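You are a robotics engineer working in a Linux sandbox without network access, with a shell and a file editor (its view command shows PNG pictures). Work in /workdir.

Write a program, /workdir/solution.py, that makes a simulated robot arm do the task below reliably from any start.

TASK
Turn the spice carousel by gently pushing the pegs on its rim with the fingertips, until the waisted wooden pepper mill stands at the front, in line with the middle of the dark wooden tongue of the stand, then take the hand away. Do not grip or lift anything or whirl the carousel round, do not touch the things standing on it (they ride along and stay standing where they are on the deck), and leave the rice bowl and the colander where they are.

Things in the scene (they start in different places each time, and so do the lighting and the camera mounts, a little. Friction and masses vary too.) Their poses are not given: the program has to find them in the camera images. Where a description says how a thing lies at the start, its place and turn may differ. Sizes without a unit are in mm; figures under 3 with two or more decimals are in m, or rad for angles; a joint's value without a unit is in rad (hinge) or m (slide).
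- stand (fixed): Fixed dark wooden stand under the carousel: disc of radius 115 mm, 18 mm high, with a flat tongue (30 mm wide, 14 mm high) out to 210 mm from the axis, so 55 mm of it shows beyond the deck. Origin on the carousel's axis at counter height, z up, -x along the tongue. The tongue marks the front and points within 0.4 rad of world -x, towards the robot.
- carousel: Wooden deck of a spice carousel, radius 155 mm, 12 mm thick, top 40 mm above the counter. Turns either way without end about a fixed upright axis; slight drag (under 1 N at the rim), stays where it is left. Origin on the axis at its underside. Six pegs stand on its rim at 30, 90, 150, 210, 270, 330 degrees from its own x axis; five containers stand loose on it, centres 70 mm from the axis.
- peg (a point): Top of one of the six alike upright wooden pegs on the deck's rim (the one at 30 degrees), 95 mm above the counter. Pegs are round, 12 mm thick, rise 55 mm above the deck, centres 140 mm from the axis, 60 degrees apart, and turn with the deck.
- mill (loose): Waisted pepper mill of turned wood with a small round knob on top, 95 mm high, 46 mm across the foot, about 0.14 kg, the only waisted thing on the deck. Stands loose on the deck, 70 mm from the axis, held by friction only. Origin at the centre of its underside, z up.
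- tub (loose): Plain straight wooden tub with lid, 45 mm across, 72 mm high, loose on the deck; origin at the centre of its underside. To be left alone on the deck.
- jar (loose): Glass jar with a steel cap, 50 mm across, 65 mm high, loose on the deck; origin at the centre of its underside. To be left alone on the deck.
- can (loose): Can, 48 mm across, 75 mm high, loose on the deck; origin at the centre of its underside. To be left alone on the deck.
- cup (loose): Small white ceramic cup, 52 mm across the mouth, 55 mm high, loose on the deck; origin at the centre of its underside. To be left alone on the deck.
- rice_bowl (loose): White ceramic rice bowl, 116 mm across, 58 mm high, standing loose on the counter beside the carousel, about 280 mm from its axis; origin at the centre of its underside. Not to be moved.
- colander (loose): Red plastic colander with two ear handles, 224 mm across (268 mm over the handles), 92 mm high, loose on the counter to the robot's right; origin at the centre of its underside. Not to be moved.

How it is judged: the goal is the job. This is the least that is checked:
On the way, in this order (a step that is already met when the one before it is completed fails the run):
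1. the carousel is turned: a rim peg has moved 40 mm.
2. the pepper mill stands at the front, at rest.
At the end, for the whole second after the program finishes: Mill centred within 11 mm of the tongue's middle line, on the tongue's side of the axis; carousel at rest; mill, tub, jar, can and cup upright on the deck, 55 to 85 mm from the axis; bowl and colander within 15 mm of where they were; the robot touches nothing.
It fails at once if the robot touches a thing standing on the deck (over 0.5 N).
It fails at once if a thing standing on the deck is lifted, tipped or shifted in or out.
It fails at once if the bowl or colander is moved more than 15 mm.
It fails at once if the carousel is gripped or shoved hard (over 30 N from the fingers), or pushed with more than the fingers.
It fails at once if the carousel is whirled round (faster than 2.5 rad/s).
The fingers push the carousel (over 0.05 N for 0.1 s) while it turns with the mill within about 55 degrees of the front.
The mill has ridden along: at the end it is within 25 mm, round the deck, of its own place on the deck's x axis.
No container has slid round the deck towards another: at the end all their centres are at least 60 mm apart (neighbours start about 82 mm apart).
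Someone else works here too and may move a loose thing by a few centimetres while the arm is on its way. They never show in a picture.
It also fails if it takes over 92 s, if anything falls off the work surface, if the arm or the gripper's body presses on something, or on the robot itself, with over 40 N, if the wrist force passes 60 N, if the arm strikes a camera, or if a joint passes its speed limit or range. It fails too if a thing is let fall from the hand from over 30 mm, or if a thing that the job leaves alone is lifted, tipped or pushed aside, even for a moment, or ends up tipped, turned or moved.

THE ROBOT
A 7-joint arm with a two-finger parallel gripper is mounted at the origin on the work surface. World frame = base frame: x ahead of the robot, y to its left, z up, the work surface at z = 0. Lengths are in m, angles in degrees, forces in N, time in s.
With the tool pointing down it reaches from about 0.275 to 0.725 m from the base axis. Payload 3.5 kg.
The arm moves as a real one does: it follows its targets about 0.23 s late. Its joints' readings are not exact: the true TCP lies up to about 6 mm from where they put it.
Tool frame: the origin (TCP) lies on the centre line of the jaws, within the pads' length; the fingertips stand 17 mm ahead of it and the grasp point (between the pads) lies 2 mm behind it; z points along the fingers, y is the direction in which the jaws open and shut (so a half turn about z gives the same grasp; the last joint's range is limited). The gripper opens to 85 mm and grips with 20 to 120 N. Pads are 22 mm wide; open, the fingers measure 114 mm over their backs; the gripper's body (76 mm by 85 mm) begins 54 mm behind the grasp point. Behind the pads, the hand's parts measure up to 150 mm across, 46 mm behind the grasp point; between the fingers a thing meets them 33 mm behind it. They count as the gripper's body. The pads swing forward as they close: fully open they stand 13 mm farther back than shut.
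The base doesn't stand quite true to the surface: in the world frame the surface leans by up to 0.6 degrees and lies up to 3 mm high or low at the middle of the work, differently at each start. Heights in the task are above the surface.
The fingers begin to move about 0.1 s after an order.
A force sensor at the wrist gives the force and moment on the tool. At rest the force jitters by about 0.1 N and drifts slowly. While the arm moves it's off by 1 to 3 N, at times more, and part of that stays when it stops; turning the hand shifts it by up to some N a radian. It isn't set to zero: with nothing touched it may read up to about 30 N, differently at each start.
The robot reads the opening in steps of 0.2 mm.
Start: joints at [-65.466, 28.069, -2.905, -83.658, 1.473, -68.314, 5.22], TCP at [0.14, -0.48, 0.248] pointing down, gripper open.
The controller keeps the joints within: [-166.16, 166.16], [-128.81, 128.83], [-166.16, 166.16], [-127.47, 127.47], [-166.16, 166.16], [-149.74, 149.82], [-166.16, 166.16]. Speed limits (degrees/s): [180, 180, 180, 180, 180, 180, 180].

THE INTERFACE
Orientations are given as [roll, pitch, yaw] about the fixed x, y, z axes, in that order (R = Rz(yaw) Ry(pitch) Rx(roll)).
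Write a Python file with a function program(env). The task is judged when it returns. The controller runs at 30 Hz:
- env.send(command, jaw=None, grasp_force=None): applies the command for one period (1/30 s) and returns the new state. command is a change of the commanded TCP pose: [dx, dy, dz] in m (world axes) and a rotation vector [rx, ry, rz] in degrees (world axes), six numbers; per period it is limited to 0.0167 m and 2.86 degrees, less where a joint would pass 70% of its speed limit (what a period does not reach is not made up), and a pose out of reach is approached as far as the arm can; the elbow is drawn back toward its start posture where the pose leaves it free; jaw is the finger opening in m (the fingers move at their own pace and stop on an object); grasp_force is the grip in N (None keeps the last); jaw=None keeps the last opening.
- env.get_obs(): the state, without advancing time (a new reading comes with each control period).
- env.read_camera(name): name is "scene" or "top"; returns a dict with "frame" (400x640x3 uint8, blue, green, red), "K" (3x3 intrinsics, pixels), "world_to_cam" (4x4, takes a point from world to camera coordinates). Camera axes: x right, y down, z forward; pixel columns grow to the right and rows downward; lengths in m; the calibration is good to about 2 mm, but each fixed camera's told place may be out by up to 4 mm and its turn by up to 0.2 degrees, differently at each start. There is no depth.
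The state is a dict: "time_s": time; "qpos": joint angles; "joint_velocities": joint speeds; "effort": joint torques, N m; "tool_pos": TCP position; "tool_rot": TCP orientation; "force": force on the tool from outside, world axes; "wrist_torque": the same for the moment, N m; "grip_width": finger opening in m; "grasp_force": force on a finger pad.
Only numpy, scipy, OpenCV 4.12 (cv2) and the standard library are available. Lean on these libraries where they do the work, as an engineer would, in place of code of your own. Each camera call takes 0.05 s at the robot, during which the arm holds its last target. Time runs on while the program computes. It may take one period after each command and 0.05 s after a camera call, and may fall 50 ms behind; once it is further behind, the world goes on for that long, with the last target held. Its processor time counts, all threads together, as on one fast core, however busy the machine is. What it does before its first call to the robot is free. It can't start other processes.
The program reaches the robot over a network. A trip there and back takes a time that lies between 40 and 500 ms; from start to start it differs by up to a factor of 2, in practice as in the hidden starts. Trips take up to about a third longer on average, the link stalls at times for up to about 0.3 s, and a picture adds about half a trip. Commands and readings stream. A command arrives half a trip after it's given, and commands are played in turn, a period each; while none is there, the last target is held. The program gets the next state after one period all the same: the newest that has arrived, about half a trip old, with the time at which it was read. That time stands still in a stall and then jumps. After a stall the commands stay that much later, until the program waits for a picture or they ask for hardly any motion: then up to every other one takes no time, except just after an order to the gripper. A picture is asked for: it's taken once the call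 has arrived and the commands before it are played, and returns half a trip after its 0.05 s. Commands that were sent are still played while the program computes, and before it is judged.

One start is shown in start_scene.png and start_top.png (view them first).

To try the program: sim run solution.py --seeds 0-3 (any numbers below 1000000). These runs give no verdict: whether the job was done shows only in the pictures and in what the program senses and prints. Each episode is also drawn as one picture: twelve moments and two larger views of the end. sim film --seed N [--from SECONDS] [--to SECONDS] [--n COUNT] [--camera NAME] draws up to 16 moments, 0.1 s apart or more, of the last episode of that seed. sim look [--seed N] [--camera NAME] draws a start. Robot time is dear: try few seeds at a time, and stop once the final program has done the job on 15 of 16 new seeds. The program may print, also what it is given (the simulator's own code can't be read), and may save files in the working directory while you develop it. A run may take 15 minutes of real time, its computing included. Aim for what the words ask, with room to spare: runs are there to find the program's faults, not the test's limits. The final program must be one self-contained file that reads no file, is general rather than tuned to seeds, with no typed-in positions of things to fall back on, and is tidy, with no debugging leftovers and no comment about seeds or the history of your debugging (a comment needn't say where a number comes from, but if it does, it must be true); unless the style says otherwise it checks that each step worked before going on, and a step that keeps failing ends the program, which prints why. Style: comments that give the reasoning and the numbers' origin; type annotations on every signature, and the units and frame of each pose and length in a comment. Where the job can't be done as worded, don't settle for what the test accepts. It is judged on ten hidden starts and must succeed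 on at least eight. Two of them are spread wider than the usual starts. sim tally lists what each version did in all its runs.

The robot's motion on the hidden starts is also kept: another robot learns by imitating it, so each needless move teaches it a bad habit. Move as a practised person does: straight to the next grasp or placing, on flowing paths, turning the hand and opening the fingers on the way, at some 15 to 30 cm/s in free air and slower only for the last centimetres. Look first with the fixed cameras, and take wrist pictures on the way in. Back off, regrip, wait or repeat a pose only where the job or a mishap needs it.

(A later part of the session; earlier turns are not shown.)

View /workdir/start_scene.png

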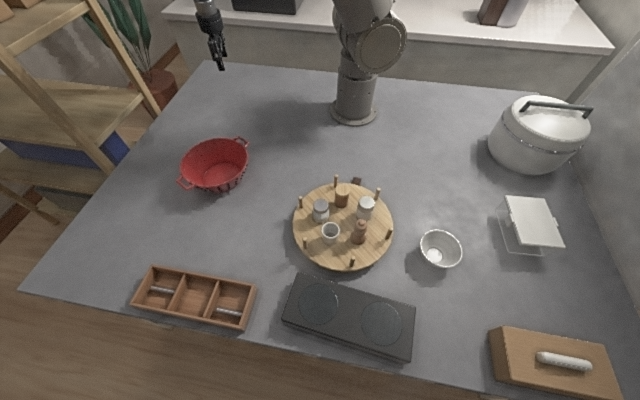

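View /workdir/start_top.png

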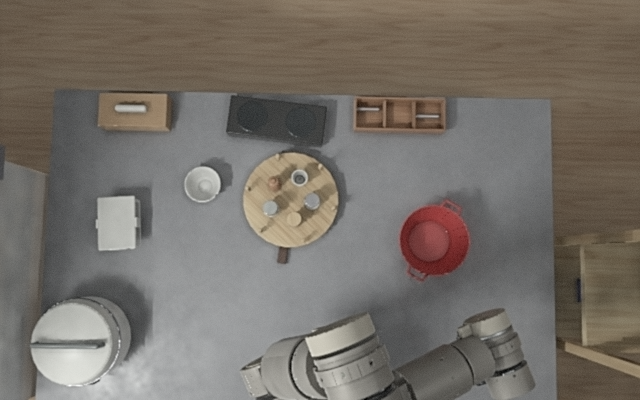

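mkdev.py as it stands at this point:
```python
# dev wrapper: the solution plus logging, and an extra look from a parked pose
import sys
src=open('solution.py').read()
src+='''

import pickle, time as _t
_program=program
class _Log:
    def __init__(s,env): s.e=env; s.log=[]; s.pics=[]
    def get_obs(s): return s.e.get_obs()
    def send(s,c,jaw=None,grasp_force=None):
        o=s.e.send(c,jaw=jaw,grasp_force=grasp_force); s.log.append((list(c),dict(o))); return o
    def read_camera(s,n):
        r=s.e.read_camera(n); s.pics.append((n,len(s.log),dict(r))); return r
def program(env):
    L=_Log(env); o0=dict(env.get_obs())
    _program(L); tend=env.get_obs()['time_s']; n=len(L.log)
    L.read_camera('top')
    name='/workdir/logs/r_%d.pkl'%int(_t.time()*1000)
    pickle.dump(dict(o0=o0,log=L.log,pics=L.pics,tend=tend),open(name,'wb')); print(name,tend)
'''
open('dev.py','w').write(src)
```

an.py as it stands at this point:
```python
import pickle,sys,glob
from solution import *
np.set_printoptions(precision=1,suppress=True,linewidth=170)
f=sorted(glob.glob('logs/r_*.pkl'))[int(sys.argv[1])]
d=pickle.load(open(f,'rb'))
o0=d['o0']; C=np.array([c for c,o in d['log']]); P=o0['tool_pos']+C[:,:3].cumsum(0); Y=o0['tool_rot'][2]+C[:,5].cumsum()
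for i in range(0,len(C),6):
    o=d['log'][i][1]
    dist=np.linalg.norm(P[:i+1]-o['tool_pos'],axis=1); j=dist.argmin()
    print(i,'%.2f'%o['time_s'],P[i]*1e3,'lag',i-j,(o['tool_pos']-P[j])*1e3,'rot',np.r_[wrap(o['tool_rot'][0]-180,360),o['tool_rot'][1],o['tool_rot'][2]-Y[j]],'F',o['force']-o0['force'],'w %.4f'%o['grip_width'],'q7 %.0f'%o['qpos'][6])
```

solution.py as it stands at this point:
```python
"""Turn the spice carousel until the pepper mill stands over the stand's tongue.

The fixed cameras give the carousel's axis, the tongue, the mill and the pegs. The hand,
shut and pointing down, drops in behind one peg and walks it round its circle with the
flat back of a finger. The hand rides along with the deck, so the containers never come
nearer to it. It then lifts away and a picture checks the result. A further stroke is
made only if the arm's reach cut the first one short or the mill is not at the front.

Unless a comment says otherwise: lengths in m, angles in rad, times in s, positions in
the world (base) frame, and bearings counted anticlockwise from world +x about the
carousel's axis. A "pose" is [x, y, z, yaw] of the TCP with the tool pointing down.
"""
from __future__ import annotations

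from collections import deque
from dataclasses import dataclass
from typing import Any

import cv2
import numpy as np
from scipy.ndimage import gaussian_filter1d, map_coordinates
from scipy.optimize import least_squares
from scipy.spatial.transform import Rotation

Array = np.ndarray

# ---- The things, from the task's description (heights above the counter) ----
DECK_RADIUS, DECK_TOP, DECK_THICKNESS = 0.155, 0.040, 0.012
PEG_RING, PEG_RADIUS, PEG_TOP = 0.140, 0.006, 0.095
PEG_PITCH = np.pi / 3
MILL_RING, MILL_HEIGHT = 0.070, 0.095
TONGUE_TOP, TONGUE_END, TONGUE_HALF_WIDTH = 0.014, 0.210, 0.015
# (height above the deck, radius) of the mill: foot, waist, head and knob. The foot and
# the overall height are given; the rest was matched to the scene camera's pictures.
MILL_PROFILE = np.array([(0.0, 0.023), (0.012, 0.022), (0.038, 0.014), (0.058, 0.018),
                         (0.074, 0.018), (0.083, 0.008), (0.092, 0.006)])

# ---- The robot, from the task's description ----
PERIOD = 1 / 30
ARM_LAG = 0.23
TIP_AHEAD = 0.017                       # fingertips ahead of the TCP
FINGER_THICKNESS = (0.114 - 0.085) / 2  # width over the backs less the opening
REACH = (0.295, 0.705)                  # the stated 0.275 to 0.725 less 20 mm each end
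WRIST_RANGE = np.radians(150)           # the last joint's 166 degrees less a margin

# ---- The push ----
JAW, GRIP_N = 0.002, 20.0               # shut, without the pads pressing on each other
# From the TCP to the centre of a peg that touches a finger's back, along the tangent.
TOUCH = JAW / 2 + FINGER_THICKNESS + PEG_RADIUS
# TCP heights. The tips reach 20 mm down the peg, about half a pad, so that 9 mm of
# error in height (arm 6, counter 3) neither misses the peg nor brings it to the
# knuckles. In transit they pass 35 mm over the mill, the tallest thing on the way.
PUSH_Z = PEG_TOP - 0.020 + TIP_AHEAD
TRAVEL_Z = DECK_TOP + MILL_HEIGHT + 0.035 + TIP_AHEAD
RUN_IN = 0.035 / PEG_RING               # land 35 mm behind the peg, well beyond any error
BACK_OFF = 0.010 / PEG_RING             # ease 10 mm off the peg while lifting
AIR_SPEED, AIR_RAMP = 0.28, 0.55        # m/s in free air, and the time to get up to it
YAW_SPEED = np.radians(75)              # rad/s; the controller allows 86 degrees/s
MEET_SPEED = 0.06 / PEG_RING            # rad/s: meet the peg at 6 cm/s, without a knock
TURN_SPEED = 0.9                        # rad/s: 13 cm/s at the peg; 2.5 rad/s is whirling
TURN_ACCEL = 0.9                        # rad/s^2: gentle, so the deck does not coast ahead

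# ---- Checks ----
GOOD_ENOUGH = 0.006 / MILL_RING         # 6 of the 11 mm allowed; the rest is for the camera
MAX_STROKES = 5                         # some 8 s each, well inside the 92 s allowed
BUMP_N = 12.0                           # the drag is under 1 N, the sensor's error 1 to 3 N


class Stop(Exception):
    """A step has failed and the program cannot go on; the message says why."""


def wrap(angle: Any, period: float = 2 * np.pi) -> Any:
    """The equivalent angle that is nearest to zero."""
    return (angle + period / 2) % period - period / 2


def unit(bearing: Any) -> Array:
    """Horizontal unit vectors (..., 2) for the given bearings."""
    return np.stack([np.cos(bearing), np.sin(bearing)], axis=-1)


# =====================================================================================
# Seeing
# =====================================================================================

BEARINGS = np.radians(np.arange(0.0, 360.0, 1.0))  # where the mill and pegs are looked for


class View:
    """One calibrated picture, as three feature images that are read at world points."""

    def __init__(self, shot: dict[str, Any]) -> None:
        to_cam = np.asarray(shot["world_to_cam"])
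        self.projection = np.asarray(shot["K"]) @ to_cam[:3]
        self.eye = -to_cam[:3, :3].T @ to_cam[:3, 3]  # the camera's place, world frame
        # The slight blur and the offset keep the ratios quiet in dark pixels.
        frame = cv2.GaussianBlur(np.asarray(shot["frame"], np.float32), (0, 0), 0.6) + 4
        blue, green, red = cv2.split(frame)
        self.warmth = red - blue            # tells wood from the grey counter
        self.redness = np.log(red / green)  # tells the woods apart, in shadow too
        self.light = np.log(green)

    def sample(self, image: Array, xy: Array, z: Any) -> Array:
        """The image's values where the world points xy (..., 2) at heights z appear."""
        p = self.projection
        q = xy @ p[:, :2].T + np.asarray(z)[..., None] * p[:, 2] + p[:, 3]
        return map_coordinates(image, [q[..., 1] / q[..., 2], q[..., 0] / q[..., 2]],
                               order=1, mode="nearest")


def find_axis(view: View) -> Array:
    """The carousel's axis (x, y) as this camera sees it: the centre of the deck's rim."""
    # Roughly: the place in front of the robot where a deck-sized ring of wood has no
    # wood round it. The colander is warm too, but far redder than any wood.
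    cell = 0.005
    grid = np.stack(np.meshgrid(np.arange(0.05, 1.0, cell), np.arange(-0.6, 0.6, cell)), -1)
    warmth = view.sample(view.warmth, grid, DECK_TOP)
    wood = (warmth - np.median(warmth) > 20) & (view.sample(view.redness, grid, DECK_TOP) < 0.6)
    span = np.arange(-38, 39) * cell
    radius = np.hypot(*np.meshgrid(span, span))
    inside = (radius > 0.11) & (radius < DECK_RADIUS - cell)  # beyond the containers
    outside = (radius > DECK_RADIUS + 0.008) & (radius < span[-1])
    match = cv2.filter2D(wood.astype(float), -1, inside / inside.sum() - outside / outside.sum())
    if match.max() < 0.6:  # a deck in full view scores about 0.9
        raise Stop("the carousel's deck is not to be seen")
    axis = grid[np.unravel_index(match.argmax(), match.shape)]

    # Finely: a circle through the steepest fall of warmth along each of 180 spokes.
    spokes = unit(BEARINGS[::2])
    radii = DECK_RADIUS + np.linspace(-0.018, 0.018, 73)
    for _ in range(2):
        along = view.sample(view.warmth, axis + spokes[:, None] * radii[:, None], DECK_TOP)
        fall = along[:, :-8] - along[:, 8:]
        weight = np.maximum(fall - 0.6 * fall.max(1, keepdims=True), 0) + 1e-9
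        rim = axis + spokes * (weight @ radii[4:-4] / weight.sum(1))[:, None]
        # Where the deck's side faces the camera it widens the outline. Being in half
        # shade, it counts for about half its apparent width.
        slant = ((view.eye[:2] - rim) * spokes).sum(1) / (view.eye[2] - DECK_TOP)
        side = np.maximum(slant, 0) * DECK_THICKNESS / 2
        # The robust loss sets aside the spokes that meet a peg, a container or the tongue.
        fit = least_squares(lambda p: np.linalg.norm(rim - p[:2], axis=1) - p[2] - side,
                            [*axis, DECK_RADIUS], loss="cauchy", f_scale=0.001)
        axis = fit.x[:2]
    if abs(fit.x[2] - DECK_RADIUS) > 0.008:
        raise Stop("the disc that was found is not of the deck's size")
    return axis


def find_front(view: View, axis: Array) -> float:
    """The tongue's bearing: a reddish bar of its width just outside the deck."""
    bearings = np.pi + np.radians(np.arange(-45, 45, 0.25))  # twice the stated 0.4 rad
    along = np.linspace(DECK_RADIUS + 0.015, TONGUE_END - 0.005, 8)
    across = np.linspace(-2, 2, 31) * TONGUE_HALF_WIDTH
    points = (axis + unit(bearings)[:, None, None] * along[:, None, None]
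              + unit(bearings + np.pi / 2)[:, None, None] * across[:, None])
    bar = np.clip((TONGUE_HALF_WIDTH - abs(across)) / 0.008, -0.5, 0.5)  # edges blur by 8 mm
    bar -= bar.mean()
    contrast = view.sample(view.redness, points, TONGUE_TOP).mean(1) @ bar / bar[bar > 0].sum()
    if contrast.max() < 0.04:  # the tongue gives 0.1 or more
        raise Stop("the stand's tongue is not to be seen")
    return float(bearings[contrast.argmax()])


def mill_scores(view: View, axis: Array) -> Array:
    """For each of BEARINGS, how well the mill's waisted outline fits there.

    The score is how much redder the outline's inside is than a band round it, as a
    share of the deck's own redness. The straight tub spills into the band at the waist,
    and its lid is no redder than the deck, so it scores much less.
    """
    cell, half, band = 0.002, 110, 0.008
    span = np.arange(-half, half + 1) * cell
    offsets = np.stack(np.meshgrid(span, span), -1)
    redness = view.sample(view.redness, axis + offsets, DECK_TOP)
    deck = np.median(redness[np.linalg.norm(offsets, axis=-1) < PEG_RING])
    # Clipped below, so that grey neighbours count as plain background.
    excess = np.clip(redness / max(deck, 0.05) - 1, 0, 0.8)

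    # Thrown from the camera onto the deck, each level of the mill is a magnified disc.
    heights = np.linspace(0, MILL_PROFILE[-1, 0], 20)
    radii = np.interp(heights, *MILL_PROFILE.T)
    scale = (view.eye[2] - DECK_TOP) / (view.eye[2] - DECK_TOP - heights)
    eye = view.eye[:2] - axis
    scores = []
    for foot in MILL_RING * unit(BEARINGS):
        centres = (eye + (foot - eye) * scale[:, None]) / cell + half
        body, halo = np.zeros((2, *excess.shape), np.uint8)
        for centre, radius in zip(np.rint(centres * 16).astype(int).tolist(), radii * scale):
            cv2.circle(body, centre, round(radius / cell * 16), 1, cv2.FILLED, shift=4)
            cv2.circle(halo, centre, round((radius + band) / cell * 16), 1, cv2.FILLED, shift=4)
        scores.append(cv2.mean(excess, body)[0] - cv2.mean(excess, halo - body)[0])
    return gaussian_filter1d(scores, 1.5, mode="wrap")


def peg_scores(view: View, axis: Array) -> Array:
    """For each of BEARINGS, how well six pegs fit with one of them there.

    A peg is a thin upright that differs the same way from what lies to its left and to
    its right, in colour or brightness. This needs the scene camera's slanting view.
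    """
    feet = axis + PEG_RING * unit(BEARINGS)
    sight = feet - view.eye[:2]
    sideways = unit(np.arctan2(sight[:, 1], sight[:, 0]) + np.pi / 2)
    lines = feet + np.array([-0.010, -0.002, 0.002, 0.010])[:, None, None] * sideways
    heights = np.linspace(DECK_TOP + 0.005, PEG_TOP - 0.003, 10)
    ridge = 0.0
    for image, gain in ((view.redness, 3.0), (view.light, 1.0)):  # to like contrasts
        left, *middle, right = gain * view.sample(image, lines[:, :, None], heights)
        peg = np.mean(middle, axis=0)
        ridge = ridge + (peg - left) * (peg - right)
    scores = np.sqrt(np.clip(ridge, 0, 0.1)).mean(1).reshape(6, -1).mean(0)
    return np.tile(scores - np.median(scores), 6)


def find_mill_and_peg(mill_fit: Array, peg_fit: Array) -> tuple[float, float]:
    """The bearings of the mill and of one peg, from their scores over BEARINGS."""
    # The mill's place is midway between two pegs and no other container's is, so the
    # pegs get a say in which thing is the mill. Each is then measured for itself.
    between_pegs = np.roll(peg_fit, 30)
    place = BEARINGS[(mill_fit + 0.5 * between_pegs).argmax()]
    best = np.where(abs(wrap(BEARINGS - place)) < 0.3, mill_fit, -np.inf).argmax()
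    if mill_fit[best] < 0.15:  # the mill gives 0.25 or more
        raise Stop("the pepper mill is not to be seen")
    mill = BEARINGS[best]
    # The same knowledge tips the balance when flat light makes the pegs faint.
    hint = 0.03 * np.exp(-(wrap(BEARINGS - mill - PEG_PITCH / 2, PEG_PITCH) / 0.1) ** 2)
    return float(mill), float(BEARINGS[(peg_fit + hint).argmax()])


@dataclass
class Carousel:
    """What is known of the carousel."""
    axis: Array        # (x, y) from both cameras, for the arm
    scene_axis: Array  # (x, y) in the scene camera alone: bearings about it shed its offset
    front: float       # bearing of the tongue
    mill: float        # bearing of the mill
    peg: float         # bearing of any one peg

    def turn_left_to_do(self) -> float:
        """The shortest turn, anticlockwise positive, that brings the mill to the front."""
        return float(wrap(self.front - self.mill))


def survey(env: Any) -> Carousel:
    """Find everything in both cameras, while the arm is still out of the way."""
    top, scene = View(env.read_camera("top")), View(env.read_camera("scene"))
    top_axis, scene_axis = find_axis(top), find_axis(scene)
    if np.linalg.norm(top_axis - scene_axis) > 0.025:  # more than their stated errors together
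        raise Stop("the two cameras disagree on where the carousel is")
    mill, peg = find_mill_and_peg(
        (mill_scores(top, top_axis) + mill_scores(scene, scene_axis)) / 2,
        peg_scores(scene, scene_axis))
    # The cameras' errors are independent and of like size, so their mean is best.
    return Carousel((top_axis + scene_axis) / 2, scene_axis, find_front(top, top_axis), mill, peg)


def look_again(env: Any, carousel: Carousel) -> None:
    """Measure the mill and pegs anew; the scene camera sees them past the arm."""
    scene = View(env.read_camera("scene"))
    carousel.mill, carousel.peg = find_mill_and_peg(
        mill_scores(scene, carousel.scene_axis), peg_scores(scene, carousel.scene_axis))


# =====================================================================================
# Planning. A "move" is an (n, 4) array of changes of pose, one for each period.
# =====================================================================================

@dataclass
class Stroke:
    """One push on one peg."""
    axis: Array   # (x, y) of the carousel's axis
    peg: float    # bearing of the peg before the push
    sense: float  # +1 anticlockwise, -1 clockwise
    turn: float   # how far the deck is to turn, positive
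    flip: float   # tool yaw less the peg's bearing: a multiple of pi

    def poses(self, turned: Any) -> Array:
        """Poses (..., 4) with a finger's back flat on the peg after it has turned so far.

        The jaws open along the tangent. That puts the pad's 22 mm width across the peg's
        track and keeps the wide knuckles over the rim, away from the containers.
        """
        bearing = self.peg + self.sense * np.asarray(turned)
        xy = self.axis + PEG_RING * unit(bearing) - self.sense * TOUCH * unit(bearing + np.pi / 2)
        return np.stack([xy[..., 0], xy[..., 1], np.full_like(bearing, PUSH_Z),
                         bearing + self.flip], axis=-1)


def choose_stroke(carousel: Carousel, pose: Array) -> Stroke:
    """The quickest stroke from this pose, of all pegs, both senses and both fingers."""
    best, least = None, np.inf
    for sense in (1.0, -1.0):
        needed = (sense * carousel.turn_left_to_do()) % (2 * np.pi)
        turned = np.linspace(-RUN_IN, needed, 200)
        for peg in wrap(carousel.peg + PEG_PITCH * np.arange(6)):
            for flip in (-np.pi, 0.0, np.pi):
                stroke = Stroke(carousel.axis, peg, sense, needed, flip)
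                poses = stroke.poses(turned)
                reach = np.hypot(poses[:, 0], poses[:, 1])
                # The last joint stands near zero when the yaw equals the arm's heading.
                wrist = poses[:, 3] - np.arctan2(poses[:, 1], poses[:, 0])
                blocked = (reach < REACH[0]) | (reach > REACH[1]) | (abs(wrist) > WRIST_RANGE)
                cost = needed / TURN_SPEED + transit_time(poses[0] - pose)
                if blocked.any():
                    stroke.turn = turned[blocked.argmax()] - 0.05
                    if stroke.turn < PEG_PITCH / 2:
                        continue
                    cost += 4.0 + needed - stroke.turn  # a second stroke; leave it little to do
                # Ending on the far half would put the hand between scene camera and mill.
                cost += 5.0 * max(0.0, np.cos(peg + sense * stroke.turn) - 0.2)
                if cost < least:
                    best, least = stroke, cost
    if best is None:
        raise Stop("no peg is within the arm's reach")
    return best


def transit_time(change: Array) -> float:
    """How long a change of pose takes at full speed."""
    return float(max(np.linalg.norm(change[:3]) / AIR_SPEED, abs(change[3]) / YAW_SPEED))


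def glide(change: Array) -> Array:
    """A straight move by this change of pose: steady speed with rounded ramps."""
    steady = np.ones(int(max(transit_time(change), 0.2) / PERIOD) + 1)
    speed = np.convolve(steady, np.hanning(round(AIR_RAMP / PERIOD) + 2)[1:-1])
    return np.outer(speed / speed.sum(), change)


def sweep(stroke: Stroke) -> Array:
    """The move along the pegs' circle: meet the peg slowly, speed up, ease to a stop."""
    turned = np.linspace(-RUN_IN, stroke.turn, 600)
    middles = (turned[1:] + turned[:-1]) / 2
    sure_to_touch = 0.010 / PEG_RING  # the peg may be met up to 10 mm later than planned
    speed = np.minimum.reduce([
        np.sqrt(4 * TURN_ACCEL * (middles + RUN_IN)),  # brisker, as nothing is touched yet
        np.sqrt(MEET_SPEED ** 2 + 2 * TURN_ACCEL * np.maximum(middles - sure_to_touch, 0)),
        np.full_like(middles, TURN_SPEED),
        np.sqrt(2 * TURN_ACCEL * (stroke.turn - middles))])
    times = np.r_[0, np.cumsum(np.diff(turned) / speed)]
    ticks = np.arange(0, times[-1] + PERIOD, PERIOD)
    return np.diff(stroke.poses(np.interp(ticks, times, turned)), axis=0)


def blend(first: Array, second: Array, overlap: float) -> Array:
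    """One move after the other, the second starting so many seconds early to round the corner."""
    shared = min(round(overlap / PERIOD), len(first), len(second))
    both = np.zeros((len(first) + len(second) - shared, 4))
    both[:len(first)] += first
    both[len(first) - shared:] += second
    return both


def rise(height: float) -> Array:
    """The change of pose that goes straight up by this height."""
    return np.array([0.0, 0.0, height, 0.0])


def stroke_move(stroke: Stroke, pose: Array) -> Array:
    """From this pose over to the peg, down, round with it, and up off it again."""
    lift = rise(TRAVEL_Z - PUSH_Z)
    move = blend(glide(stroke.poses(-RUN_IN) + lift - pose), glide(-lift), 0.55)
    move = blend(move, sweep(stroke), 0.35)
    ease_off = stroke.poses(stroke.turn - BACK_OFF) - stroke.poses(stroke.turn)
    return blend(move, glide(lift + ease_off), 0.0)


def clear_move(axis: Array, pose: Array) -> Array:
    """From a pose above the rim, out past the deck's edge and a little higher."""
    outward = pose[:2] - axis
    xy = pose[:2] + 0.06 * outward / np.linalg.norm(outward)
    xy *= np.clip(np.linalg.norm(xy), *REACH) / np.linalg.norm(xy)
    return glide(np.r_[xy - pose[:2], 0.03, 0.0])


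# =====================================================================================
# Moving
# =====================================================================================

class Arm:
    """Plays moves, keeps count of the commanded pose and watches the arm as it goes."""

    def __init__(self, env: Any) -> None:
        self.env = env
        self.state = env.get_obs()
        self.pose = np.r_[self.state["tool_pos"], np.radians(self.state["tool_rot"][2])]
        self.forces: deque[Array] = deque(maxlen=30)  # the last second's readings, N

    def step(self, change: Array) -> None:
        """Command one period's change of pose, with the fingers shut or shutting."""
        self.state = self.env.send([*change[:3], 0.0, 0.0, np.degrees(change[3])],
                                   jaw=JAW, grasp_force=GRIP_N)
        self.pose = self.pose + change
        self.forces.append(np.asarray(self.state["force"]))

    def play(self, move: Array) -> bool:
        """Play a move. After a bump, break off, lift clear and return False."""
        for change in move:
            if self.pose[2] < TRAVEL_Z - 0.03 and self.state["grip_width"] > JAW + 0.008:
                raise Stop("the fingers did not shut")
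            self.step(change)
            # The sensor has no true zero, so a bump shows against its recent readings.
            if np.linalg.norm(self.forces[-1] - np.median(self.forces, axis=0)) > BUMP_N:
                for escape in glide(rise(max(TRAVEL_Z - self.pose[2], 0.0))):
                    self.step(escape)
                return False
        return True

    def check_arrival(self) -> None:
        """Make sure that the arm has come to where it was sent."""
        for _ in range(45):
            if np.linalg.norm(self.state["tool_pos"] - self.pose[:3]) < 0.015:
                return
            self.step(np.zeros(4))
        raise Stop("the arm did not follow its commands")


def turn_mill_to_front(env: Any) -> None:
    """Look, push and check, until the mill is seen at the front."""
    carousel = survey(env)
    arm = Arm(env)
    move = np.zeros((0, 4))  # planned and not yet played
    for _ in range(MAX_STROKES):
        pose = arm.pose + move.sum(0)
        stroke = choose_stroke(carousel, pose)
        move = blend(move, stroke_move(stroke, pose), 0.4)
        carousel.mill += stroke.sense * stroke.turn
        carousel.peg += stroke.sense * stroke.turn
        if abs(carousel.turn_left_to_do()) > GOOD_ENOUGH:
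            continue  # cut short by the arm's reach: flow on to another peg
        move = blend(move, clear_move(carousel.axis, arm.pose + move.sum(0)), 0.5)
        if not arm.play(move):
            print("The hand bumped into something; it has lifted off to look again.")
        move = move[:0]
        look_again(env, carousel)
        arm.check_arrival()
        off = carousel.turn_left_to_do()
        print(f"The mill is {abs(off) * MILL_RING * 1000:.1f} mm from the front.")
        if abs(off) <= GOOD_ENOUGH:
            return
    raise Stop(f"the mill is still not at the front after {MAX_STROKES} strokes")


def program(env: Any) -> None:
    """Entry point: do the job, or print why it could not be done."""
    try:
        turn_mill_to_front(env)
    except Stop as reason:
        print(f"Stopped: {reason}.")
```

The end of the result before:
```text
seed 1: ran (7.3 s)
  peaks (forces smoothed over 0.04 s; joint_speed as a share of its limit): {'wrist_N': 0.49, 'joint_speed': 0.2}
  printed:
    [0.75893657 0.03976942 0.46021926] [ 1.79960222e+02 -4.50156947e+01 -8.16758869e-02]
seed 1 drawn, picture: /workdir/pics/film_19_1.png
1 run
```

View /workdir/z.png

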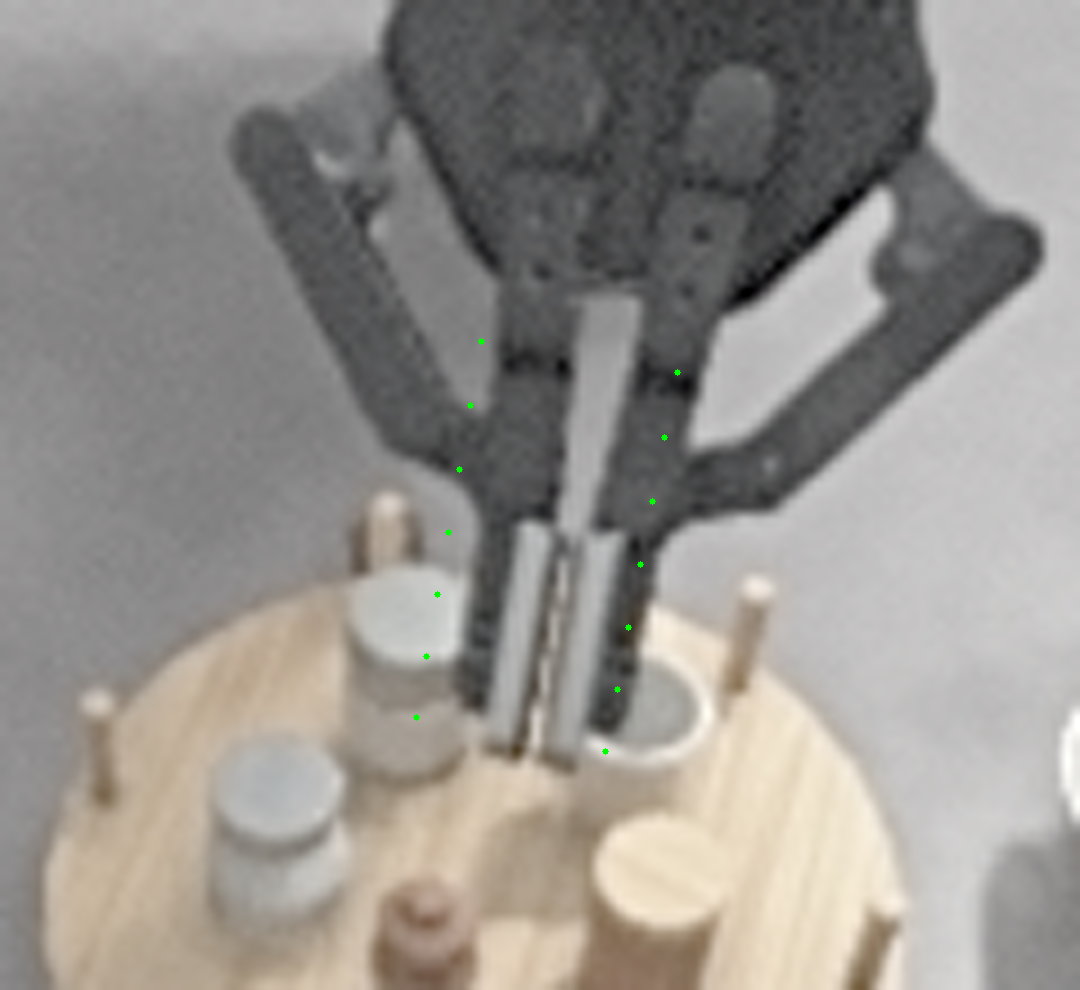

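```bash
cd /workdir; python3 an.py 0 | cut -c1-150
```

```text
0 1.27 [ 139.6 -477.   246. ] lag 0 [-0. -0.  0.] rot [ 0.1  0.4 -0. ] F [ 0.1  0.  -0.1] w 0.0853 q7 5
6 1.44 [ 145.3 -469.6  245.1] lag 6 [-0. -0.  0.] rot [ 0.1  0.4 -0. ] F [-0.1 -0.1 -0.1] w 0.0853 q7 5
12 1.60 [ 170.6 -436.5  241.1] lag 12 [-0. -0.  0.] rot [ 0.1  0.4 -0. ] F [-0.1  0.1 -0.2] w 0.0853 q7 5
18 1.86 [ 204.3 -392.6  235.8] lag 18 [-0.  -0.   0.1] rot [ 0.1  0.4 -0. ] F [-0.1 -0.3 -0.3] w 0.0674 q7 5
24 2.07 [ 238.  -348.5  230.4] lag 18 [ 0.8 -1.3  1.6] rot [-0.   0.1 -0.1] F [-0.8 -1.1 -0.4] w 0.0362 q7 6
30 2.23 [ 271.8 -304.4  225. ] lag 19 [-0.4 -3.8  2.2] rot [-0.   0.  -0.1] F [-0.7 -0.   0. ] w 0.0096 q7 9
36 2.45 [ 305.6 -260.3  219.6] lag 19 [ 0.7 -3.6  2.8] rot [-0. -0. -0.] F [-0.5  0.6 -0.4] w 0.0020 q7 14
42 2.61 [ 339.3 -216.2  214.3] lag 21 [4.8 1.5 2.4] rot [ 0.  -0.   0.1] F [-0.5 -0.2 -0.4] w 0.0020 q7 18
48 2.81 [ 373.1 -172.1  208.9] lag 21 [4.1 1.5 2.5] rot [ 0.1 -0.  -0.1] F [-0.3  0.1 -0.5] w 0.0020 q7 25
54 3.01 [ 406.8 -128.   203.5] lag 21 [3.7 1.1 2.6] rot [ 0.1 -0.  -0.1] F [-1.6 -0.9  0. ] w 0.0020 q7 32
60 3.27 [440.6 -83.9 198.2] lag 19 [ 1.6 -1.8  3.6] rot [ 0.2 -0.1  0. ] F [0.5 1.3 0.2] w 0.0020 q7 41
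66 3.41 [474.3 -39.9 192.6] lag 22 [ 2.  -0.7  4.1] rot [ 0.2 -0.1 -0.2] F [-1.4 -0.6  0.4] w 0.0020 q7 45
72 3.65 [502.4  -3.3 175.2] lag 21 [-0.8 -2.5  3.5] rot [ 0.1  0.  -0.2] F [-1.5  0.1 -0.5] w 0.0020 q7 52
78 3.84 [510.8   7.7 131.5] lag 22 [3.9 2.2 2.9] rot [ 0.2 -0.1 -0. ] F [-0.6  0.3  0.1] w 0.0020 q7 58
84 4.07 [508.1   6.9  97.5] lag 21 [2.3 0.1 2.9] rot [ 0.1 -0.  -0. ] F [-1.1 -0.2  0.9] w 0.0020 q7 64
90 4.27 [497.8   2.6  92. ] lag 21 [-0.1 -2.4 -1.1] rot [ 0.1 -0.   0. ] F [-0.9  0.2  0.9] w 0.0020 q7 69
96 4.42 [487.   -2.9  92. ] lag 22 [-3.5 -6.5 -0.7] rot [ 0.2  0.  -0.1] F [-1.9  0.9  0.3] w 0.0020 q7 71
102 4.65 [476.7  -9.4  92. ] lag 22 [-2.3 -2.5 -0.5] rot [0.1 0.1 0.6] F [-0.8  0.3 -1.1] w 0.0020 q7 71
108 4.85 [466.6 -16.9  92. ] lag 21 [-1.5 -1.4  6.2] rot [0.  0.1 0.5] F [-1.6 -0.2 -0.4] w 0.0020 q7 67
114 4.98 [454.3 -28.4  92. ] lag 22 [0.7 0.  2.9] rot [-0.   0.1 -0.6] F [-1.6  0.  -0.2] w 0.0020 q7 64
120 5.21 [440.5 -45.4  92. ] lag 22 [ 0.  -0.8  2.3] rot [ 0.   0.1 -0.1] F [-2.4 -0.4 -0.4] w 0.0020 q7 58
126 5.38 [428.  -67.5  92. ] lag 23 [-0.1 -1.2  2.4] rot [0.1 0.  0.1] F [-2.5  0.8 -0.7] w 0.0020 q7 54
132 5.67 [419.6 -91.5  92. ] lag 20 [ 0.5 -1.6  2.6] rot [ 0.  -0.  -0.2] F [-2.6  0.7 -0.5] w 0.0020 q7 44
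138 5.81 [ 415.6 -116.6   92. ] lag 22 [ 0.4 -2.2  2.7] rot [ 0.  -0.   0.1] F [-3.4  0.3 -0.8] w 0.0020 q7 37
144 6.07 [ 416.2 -142.1   92. ] lag 20 [ 1.6 -1.   2.9] rot [ 0.  -0.1 -0.6] F [-4.9  0.  -0.5] w 0.0020 q7 23
150 6.22 [ 421.3 -167.    92. ] lag 21 [2.  0.3 3. ] rot [ 0.  -0.1 -1.2] F [-6.2 -1.9 -0.7] w 0.0020 q7 13
156 6.46 [ 430.9 -190.6   92. ] lag 20 [1.5 0.8 3. ] rot [-0.  -0.1 -1.4] F [-6.8 -2.4 -1. ] w 0.0020 q7 -1
162 6.67 [ 444.3 -212.    92. ] lag 20 [-0.1 -0.   3.1] rot [-0.  -0.1 -0.8] F [-7.5 -3.3 -0.7] w 0.0020 q7 -15
168 6.85 [ 458.5 -227.9   92. ] lag 21 [-0.2 -1.   3.6] rot [-0.1 -0.  -0.4] F [-7.8 -4.6  0.6] w 0.0020 q7 -26
174 7.04 [ 470.8 -238.5   92. ] lag 21 [-0.9  0.2  3.4] rot [-0.1  0.  -0.9] F [-8.8 -6.1  0.5] w 0.0020 q7 -37
180 7.22 [ 479.9 -245.    92. ] lag 22 [-0.3 -1.6  3.3] rot [-0.1  0.  -0. ] F [-8.5 -6.9  0.1] w 0.0020 q7 -47
186 7.47 [ 485.1 -248.1   92. ] lag 20 [-2.3  0.2  3.1] rot [-0.   0.1 -1.1] F [-8.1 -8.2  0.3] w 0.0020 q7 -60
192 7.65 [ 486.1 -248.7   92.2] lag 21 [-2.  -0.7  2.9] rot [-0.   0.1 -0.7] F [-7.9 -9.6  0.1] w 0.0020 q7 -67
198 7.88 [ 485.  -248.   105.1] lag 21 [-1.  -1.8  2.8] rot [ 0.   0.1 -0.1] F [-6.9 -9.5  0.5] w 0.0020 q7 -73
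204 8.05 [ 480.8 -246.1  147.8] lag 22 [-0.6 -1.6  2.7] rot [-0.  0. -0.] F [-6.5 -9.5 -0.2] w 0.0020 q7 -77
210 8.26 [ 469.1 -256.9  189.5] lag 15 [-0.9 -2.5 -0.6] rot [-0.   0.  -0.3] F [-6.  -9.7  0.1] w 0.0020 q7 -79
216 8.42 [ 450.3 -283.7  211.3] lag 20 [-0.9 -2.7 -0.4] rot [ 0.1  0.  -0.1] F [ -5.7 -10.3  -0.2] w 0.0020 q7 -80
222 8.67 [ 444.1 -292.9  216.9] lag 20 [-0.6 -3.3  0.2] rot [ 0.2  0.  -0. ] F [ -5.7 -10.4  -1.1] w 0.0020 q7 -80
```

```bash
cd /workdir; python3 - <<'E'
s=open('solution.py').read()
def rep(a,b):
    global s
    assert s.count(a)==1,a
    s=s.replace(a,b)
rep('''The fixed cameras give the carousel's axis, the tongue, the mill and the pegs. The hand,
shut and pointing down, drops in behind one peg and walks it round its circle with the
flat back of a finger. The hand rides along with the deck, so the containers never come
nearer to it. It then lifts away and a picture checks the result. A further stroke is
made only if the arm's reach cut the first one short or the mill is not at the front.
''','''The fixed cameras give the carousel's axis, the tongue, the mill and the pegs. The hand,
pointing down, lowers one fingertip behind a peg and walks the peg round its circle with
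that finger's pad. The jaws stay wide open, so the other finger touches nothing and
nothing is gripped. The hand rides along with the deck, so the containers keep their
distance from it. It then lifts away and a picture checks the result. A further stroke is
made only if the arm's reach cut the first one short or the mill is not at the front.
''')
rep('''ARM_LAG = 0.23
TIP_AHEAD = 0.017                       # fingertips ahead of the TCP
FINGER_THICKNESS = (0.114 - 0.085) / 2  # width over the backs less the opening
''','''OPENING = 0.085                         # between the pads, fully open
TIP_AHEAD = 0.017 - 0.013               # fingertips ahead of the TCP, fully open
''')
rep('''JAW, GRIP_N = 0.002, 20.0               # shut, without the pads pressing on each other
# From the TCP to the centre of a peg that touches a finger's back, along the tangent.
TOUCH = JAW / 2 + FINGER_THICKNESS + PEG_RADIUS
''','''LEAD = OPENING / 2 - PEG_RADIUS         # how far the TCP is ahead of a peg on the rear pad
''')
rep('''RUN_IN = 0.035 / PEG_RING               # land 35 mm behind the peg, well beyond any error
''','''RUN_IN = LEAD / PEG_RING                # come down with the peg midway between the pads
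''')
rep('''BUMP_N = 12.0                           # the drag is under 1 N, the sensor's error 1 to 3 N
''','''BUMP_N = 12.0                           # the drag is under 1 N, the sensor's error a few N
OFF_PATH = 0.020                        # the arm's lag alone cuts corners by well under this
''')
rep('''"""Poses (..., 4) with a finger's back flat on the peg after it has turned so far.''','''"""Poses (..., 4) with the rear pad flat on the peg after it has turned so far.''')
rep("- self.sense * TOUCH * unit","+ self.sense * LEAD * unit")
a=s.index('def choose_stroke'); b=s.index('def transit_time')
s=s[:a]+'''def out_of_reach(poses: Array) -> Array:
    """Which of these poses (n, 4) the arm or its last joint could not comfortably take."""
    reach = np.hypot(poses[:, 0], poses[:, 1])
    # The last joint stands near zero when the yaw equals the arm's heading.
    wrist = poses[:, 3] - np.arctan2(poses[:, 1], poses[:, 0])
    return (reach < REACH[0]) | (reach > REACH[1]) | (abs(wrist) > WRIST_RANGE)


def choose_stroke(carousel: Carousel, pose: Array) -> Stroke:
    """The quickest stroke from this pose, of all pegs, both senses and both fingers."""
    best, least = None, np.inf
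    pegs = wrap(carousel.peg + PEG_PITCH * np.arange(6))
    for sense, peg, flip in product((1.0, -1.0), pegs, (-np.pi, 0.0, np.pi)):
        needed = (sense * carousel.turn_left_to_do()) % (2 * np.pi)
        stroke = Stroke(carousel.axis, peg, sense, needed, flip)
        turned = np.linspace(-RUN_IN, needed, 200)
        poses = stroke.poses(turned)
        if out_of_reach(np.linspace(pose, poses[0], 10)[1:]).any():
            continue
        cost = transit_time(poses[0] - pose) + needed / TURN_SPEED  # in seconds
        blocked = out_of_reach(poses)
        if blocked.any():
            stroke.turn = turned[blocked.argmax() - 1]
            if stroke.turn < PEG_PITCH / 2:  # too little to be worth a stroke
                continue
            cost += 4.0 + needed - stroke.turn  # a second stroke; leave it little to do
        # Ending on the far half would put the hand between the scene camera and the mill.
        cost += 5.0 * max(0.0, np.cos(peg + sense * (stroke.turn + RUN_IN)) - 0.2)
        if cost < least:
            best, least = stroke, cost
    if best is None:
        raise Stop("no peg is within the arm's reach")
    return best


'''+s[b:]
a=s.index('class Arm:'); b=s.index('def program')
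s=s[:a]+'''def plan_turn(carousel: Carousel, pose: Array) -> Array:
    """One flowing move from this pose that brings the mill to the front and clears off."""
    move = np.zeros((0, 4))
    # As a rule one stroke does it. If the reach cuts it short, flow on to another peg.
    while abs(carousel.turn_left_to_do()) > GOOD_ENOUGH:
        stroke = choose_stroke(carousel, pose + move.sum(0))
        move = blend(move, stroke_move(stroke, pose + move.sum(0)), 0.4)
        turn = stroke.sense * stroke.turn
        carousel = replace(carousel, mill=carousel.mill + turn, peg=carousel.peg + turn)
        if len(move) * PERIOD > 20.0:  # three strokes would cover any turn
            raise Stop("the pegs cannot be followed far enough within the arm's reach")
    return blend(move, clear_move(carousel.axis, pose + move.sum(0)), 0.5)


# =====================================================================================
# Moving
# =====================================================================================

class Arm:
    """Plays moves, keeps count of the planned pose and watches the arm as it goes."""

    def __init__(self, env: Any) -> None:
        self.env = env
        state = env.get_obs()
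        if state["grip_width"] < OPENING - 0.002:
            raise Stop("the gripper is not fully open")
        self.pose = np.r_[state["tool_pos"], np.radians(state["tool_rot"][2])]
        # The commanded TCP positions of the last 3 s, which outlasts lag and link together.
        self.trail: deque[Array] = deque([self.pose[:3]], maxlen=90)
        self.offset = np.zeros(3)                     # TCP as read less TCP as commanded
        self.forces: deque[Array] = deque(maxlen=30)  # the last second's readings, N

    def step(self, change: Array) -> None:
        """Command one period's change of pose, making up for the arm's steady offset."""
        self.pose = self.pose + change
        target = self.pose[:3] - self.offset
        state = self.env.send([*(target - self.trail[-1]), 0.0, 0.0, np.degrees(change[3])])
        self.trail.append(target)
        self.forces.append(np.asarray(state["force"]))
        # The readings are late by an unknown time, so only the error across the path is
        # used. Taking up a little each period learns the offset in about a second.
        miss = miss_from_path(state["tool_pos"] - self.offset, np.array(self.trail))
        if np.linalg.norm(miss) > OFF_PATH:
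            raise Stop("the arm does not follow its commands")
        self.offset = self.offset + PERIOD * miss

    def play(self, move: Array) -> None:
        """Play a move. After a bump, break it off and lift clear of the carousel."""
        for change in move:
            self.step(change)
            # The sensor has no true zero, so a bump shows against its recent readings.
            if np.linalg.norm(self.forces[-1] - np.median(self.forces, axis=0)) > BUMP_N:
                print("The hand bumped into something; lifting off to look again.")
                for escape in glide(rise(max(TRAVEL_Z - self.pose[2], 0.0))):
                    self.step(escape)
                return


def miss_from_path(point: Array, path: Array) -> Array:
    """The vector to a point (3,) from the nearest place on a polyline (n, 3)."""
    legs, to_point = np.diff(path, axis=0), point - path[:-1]
    share = np.clip((to_point * legs).sum(1) / ((legs ** 2).sum(1) + 1e-12), 0, 1)
    misses = to_point - share[:, None] * legs
    return misses[np.linalg.norm(misses, axis=1).argmin()]


def turn_mill_to_front(env: Any) -> None:
    """Look, push and look again, until the mill is seen at the front."""
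    carousel = survey(env)
    arm = Arm(env)
    tries = 0
    while abs(carousel.turn_left_to_do()) > GOOD_ENOUGH:
        if tries == MAX_TRIES:
            raise Stop(f"the mill is still not at the front after {tries} tries")
        tries += 1
        arm.play(plan_turn(carousel, arm.pose))
        look_again(env, carousel)
    print(f"Done: the mill is {abs(carousel.turn_left_to_do()) * MILL_RING * 1000:.1f} mm "
          f"from the tongue's middle line (tries: {tries}).")


'''+s[b:]
rep('''# =====================================================================================
# Moving
# =====================================================================================

def plan_turn''','def plan_turn')
rep("MAX_STROKES = 5                         # some 8 s each, well inside the 92 s allowed","MAX_TRIES = 4                           # some 10 s each, well inside the 92 s allowed")
rep("from dataclasses import dataclass\n","from dataclasses import dataclass, replace\nfrom itertools import product\n")
rep("from scipy.spatial.transform import Rotation\n","")
open('solution.py','w').write(s)
E
cat > geo.py <<'E'
# offline: plan for random layouts and measure the clearance of a boxy hand model
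from solution import *
import solution as S
rng=np.random.default_rng(0)
def box(x,y0,y1,z0,z1):
    return np.array([(a,b,c) for a in np.linspace(-x,x,5) for b in np.linspace(y0,y1,max(3,int((y1-y0)/.01))) for c in (z0,(z0+z1)/2,z1)])
fing=np.vstack([box(.011,.0425,.057,-.004,.034),box(.011,-.057,-.0425,-.004,.034)])
body=np.vstack([box(.02,-.075,.075,.034,.06),box(.038,-.043,.043,.056,.1)])
H=np.vstack([fing,body])
def dcyl(p,c,r,top):
    return np.hypot(np.maximum(np.linalg.norm(p[...,:2]-c[:,None],axis=-1)-r,0),np.maximum(p[...,2]-top,0)).min()
res=[];ns=0
orig=S.choose_stroke
for it in range(600):
    wide=it%2
    ax=np.array([rng.uniform(.45,.69),rng.uniform(-.22,.22)]) if wide else np.array([rng.uniform(.51,.63),rng.uniform(-.15,.15)])
    front=np.pi+rng.uniform(-.4,.4); mill=front+rng.choice([-1,1])*rng.uniform(.1 if wide else .7,np.pi)
    c=Carousel(ax,ax,front,mill,mill+np.pi/6); p=np.array([.14,-.48,.248,np.radians(-73.7)])
    st=[]; S.choose_stroke=lambda *a:(st.append(orig(*a)),st[-1])[1]
    try: m=plan_turn(c,p)
    except Stop as e: print(ax,np.degrees(mill-front),e); continue
    P=p+m.cumsum(0)
    # deck angle: follows the stroke while the hand is down
    rot=np.zeros(len(P));k=0;base=0;down=False
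    for i,q in enumerate(P):
        if q[2]<PUSH_Z+.02 and k<len(st):
            down=True;s=st[k]; rot[i]=base+s.sense*max(s.sense*(rot[i-1]-base),s.sense*(q[3]-s.flip-s.peg))
        else:
            rot[i]=rot[i-1]
            if down: down=False;base=rot[i];k+=1
    cs,sn=np.cos(P[:,3:4]),np.sin(P[:,3:4])
    W=np.stack([P[:,0:1]+cs*H[:,0]-sn*H[:,1],P[:,1:2]+sn*H[:,0]+cs*H[:,1],P[:,2:3]+H[:,2]],-1)
    dc=min([dcyl(W,ax+.07*unit(mill+rot),.023,.135)]+[dcyl(W,ax+.07*unit(mill+rot+j*2*np.pi/5),.026,.115) for j in range(1,5)])
    dp=sorted(dcyl(W,ax+.14*unit(mill+rot+np.pi/6+j*np.pi/3),.006,.095) for j in range(6))
    db=min(dcyl(W[:,len(fing):],ax+.14*unit(mill+rot+np.pi/6+j*np.pi/3),.006,.095) for j in range(6))
    r=np.hypot(P[:,0],P[:,1])
    res.append((wide,len(st),dc,dp[len(st)],db,r.min(),r.max(),len(m)/30,np.degrees(abs(m[:,3]).max()),np.linalg.norm(m[:,:3],axis=1).max()*30,abs(wrap(mill+rot[-1]-front)),np.degrees(abs(P[:,3]-np.arctan2(P[:,1],P[:,0])).max()),np.degrees(sum(s.turn for s in st))))
res=np.array(res);np.set_printoptions(precision=3,suppress=True,linewidth=150)
print('wide strokes cont otherpeg bodypeg rmin rmax T yawstep v err wrist turn')
for w in (0,1):
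    r=res[res[:,0]==w];print(r.min(0));print(r.max(0));print(np.bincount(r[:,1].astype(int)))
E
python3 geo.py
```

```text
wide strokes cont otherpeg bodypeg rmin rmax T yawstep v err wrist turn
[ 0.     1.     0.015  0.048  0.018  0.312  0.5    5.333  1.545  0.248  0.    46.487 40.642]
[  0.      2.      0.022   0.048   0.018   0.496   0.705  12.3     2.499   0.28    0.    149.385 200.521]
[  0 298   2]
[ 1.     1.     0.015  0.048  0.018  0.295  0.5    4.033  0.819  0.248  0.    35.174  5.782]
[  1.      2.      0.022   0.048   0.018   0.5     0.705  12.4     2.499   0.28    0.046 149.014 198.766]
[  0 289  11]
```

```bash
cd /workdir; cat > chk.py <<'E'
import pickle,sys,glob
from solution import *
from scipy.ndimage import gaussian_filter
np.set_printoptions(precision=1,suppress=True,linewidth=190)
fs=sorted(glob.glob('logs/r_*.pkl'))[-int(sys.argv[1]):]
tiles=[]
for f in fs:
    d=pickle.load(open(f,'rb')); pics=d['pics']
    t0,s0,s1,t1=[View(pics[i][2]) for i in (0,1,-2,-1)]
    ta,sa=find_axis(t0),find_axis(s0); fr=find_front(t0,ta)
    m0,p0=find_mill_and_peg((mill_scores(t0,ta)+mill_scores(s0,sa))/2,peg_scores(s0,sa))
    ms=mill_scores(s1,sa); m1,p1=find_mill_and_peg(ms,peg_scores(s1,sa)); mt=mill_scores(t1,ta)
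    C=np.array([c for c,o in d['log']]); F=np.array([o['force'] for c,o in d['log']]); G=np.array([o['grasp_force'] for c,o in d['log']])
    dev=max(np.linalg.norm(F[i]-np.median(F[max(0,i-29):i+1],axis=0)) for i in range(len(F)))
    P=np.vstack([d['o0']['tool_pos'],d['o0']['tool_pos']+C[:,:3].cumsum(0)]); R=np.array([o['tool_pos'] for c,o in d['log']])
    miss=max(np.linalg.norm(miss_from_path(R[i],P[:i+2])) for i in range(len(R)))
    low=R[R[:,2]<PUSH_Z+.005]; ax=(ta+sa)/2
    sg=np.sign(C[P[1:,2]<PUSH_Z+.008,5].sum())
    print(f[-10:-4],'need %4.0f'%np.degrees(wrap(fr-m0)),'over scene %4.1f top %4.1f (%.2f %.2f)'%(sg*70*wrap(m1-fr),sg*70*wrap(BEARINGS[mt.argmax()]-fr),ms.max(),mt.max()),'slip %.0f'%np.degrees(wrap((m1-p1)-(m0-p0),np.pi/3)),
      'Fdev %.1f pad %.1f miss %.1f z %.1f r %.1f T %.1f pics %d'%(dev,G.max(),miss*1e3,np.median(low[:,2])*1e3,np.median(np.linalg.norm(low[:,:2]-ax,axis=1))*1e3,d['tend'],len(pics)-1),ax*1e3,(sa-ta)*1e3)
    u=t1.pixels(ta,.04).astype(int); k=4
    im=cv2.resize(pics[-1][2]['frame'][u[1]-58:u[1]+72,u[0]-60:u[0]+60],None,fx=k,fy=k,interpolation=cv2.INTER_CUBIC)
    def px(xy,z): return ((t1.pixels(xy,z)-u+[60.5,58.5])*k).astype(int).tolist()
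    for s in(-1,1):
        o=s*.011*unit(fr+np.pi/2); cv2.line(im,px(ta+o+.03*unit(fr),.1),px(ta+o+.11*unit(fr),.1),(0,255,0),1)
    cv2.line(im,px(ta+.16*unit(fr),.014),px(ta+.23*unit(fr),.014),(0,255,255),1)
    u=s1.pixels(sa,.05).astype(int)
    im2=cv2.resize(pics[-2][2]['frame'][u[1]-65:u[1]+55,u[0]-60:u[0]+60],None,fx=k,fy=k,interpolation=cv2.INTER_CUBIC)
    a=cv2.absdiff(pics[1][2]['frame'],pics[-2][2]['frame']); a=cv2.resize(cv2.add(a,a),(480,300))
    t=np.vstack([im,im2,a]); cv2.putText(t,f[-10:-4],(5,20),0,.6,(0,255,255),1); tiles.append(t)
n=4 if len(tiles)<=4 else 8
while len(tiles)%n: tiles.append(tiles[0]*0)
M=np.vstack([np.hstack(tiles[i:i+n]) for i in range(0,len(tiles),n)])
cv2.imwrite('z.png',M if n==4 else cv2.resize(M,None,fx=.52,fy=.52,interpolation=cv2.INTER_AREA))
E
python3 mkdev.py; sim run dev.py --seeds 2-5; python3 chk.py 4
```

View /workdir/z.png

```text
seed 2: ran (9.54 s, 0.12 s of it while the program computed)
  peaks (forces smoothed over 0.04 s; joint_speed as a share of its limit): {'wrist_N': 1.47, 'joint_speed': 0.28}
  printed:
    Done: the mill is 0.6 mm from the tongue's middle line (tries: 1).
    /workdir/logs/r_1799213537471.pkl 7.6917
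seed 3: ran (10.92 s, 0.12 s of it while the program computed)
  peaks (forces smoothed over 0.04 s; joint_speed as a share of its limit): {'wrist_N': 1.51, 'joint_speed': 0.32}
  printed:
    Done: the mill is 2.4 mm from the tongue's middle line (tries: 1).
    /workdir/logs/r_1799213538206.pkl 8.6917
seed 4: ran (11.25 s, 0.12 s of it while the program computed)
  peaks (forces smoothed over 0.04 s; joint_speed as a share of its limit): {'wrist_N': 1.45, 'joint_speed': 0.31}
  printed:
    Done: the mill is 2.4 mm from the tongue's middle line (tries: 1).
    /workdir/logs/r_1799213538060.pkl 9.05
seed 5: ran (9.61 s, 0.12 s of it while the program computed)
  peaks (forces smoothed over 0.04 s; joint_speed as a share of its limit): {'wrist_N': 1.34, 'joint_speed': 0.28}
  printed:
    Done: the mill is 3.1 mm from the tongue's middle line (tries: 1).
    /workdir/logs/r_1799213537248.pkl 7.7333
seed 2 drawn, picture: /workdir/pics/film_23_2.png
seed 3 drawn, picture: /workdir/pics/film_23_3.png
seed 4 drawn, picture: /workdir/pics/film_23_4.png
seed 5 drawn, picture: /workdir/pics/film_23_5.png
4 run
537248 need  -52 over scene -3.1 top -1.8 (0.59 0.58) slip 1 Fdev 2.6 pad 0.8 miss 5.2 z 78.7 r 145.4 T 7.7 pics 3 [622.1  14.2] [ 1.3 -0.5]
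Traceback (most recent call last):
  File "/workdir/chk.py", line 21, in <module>
    u=t1.pixels(ta,.04).astype(int); k=4
      ^^^^^^^^^
AttributeError: 'View' object has no attribute 'pixels'
```

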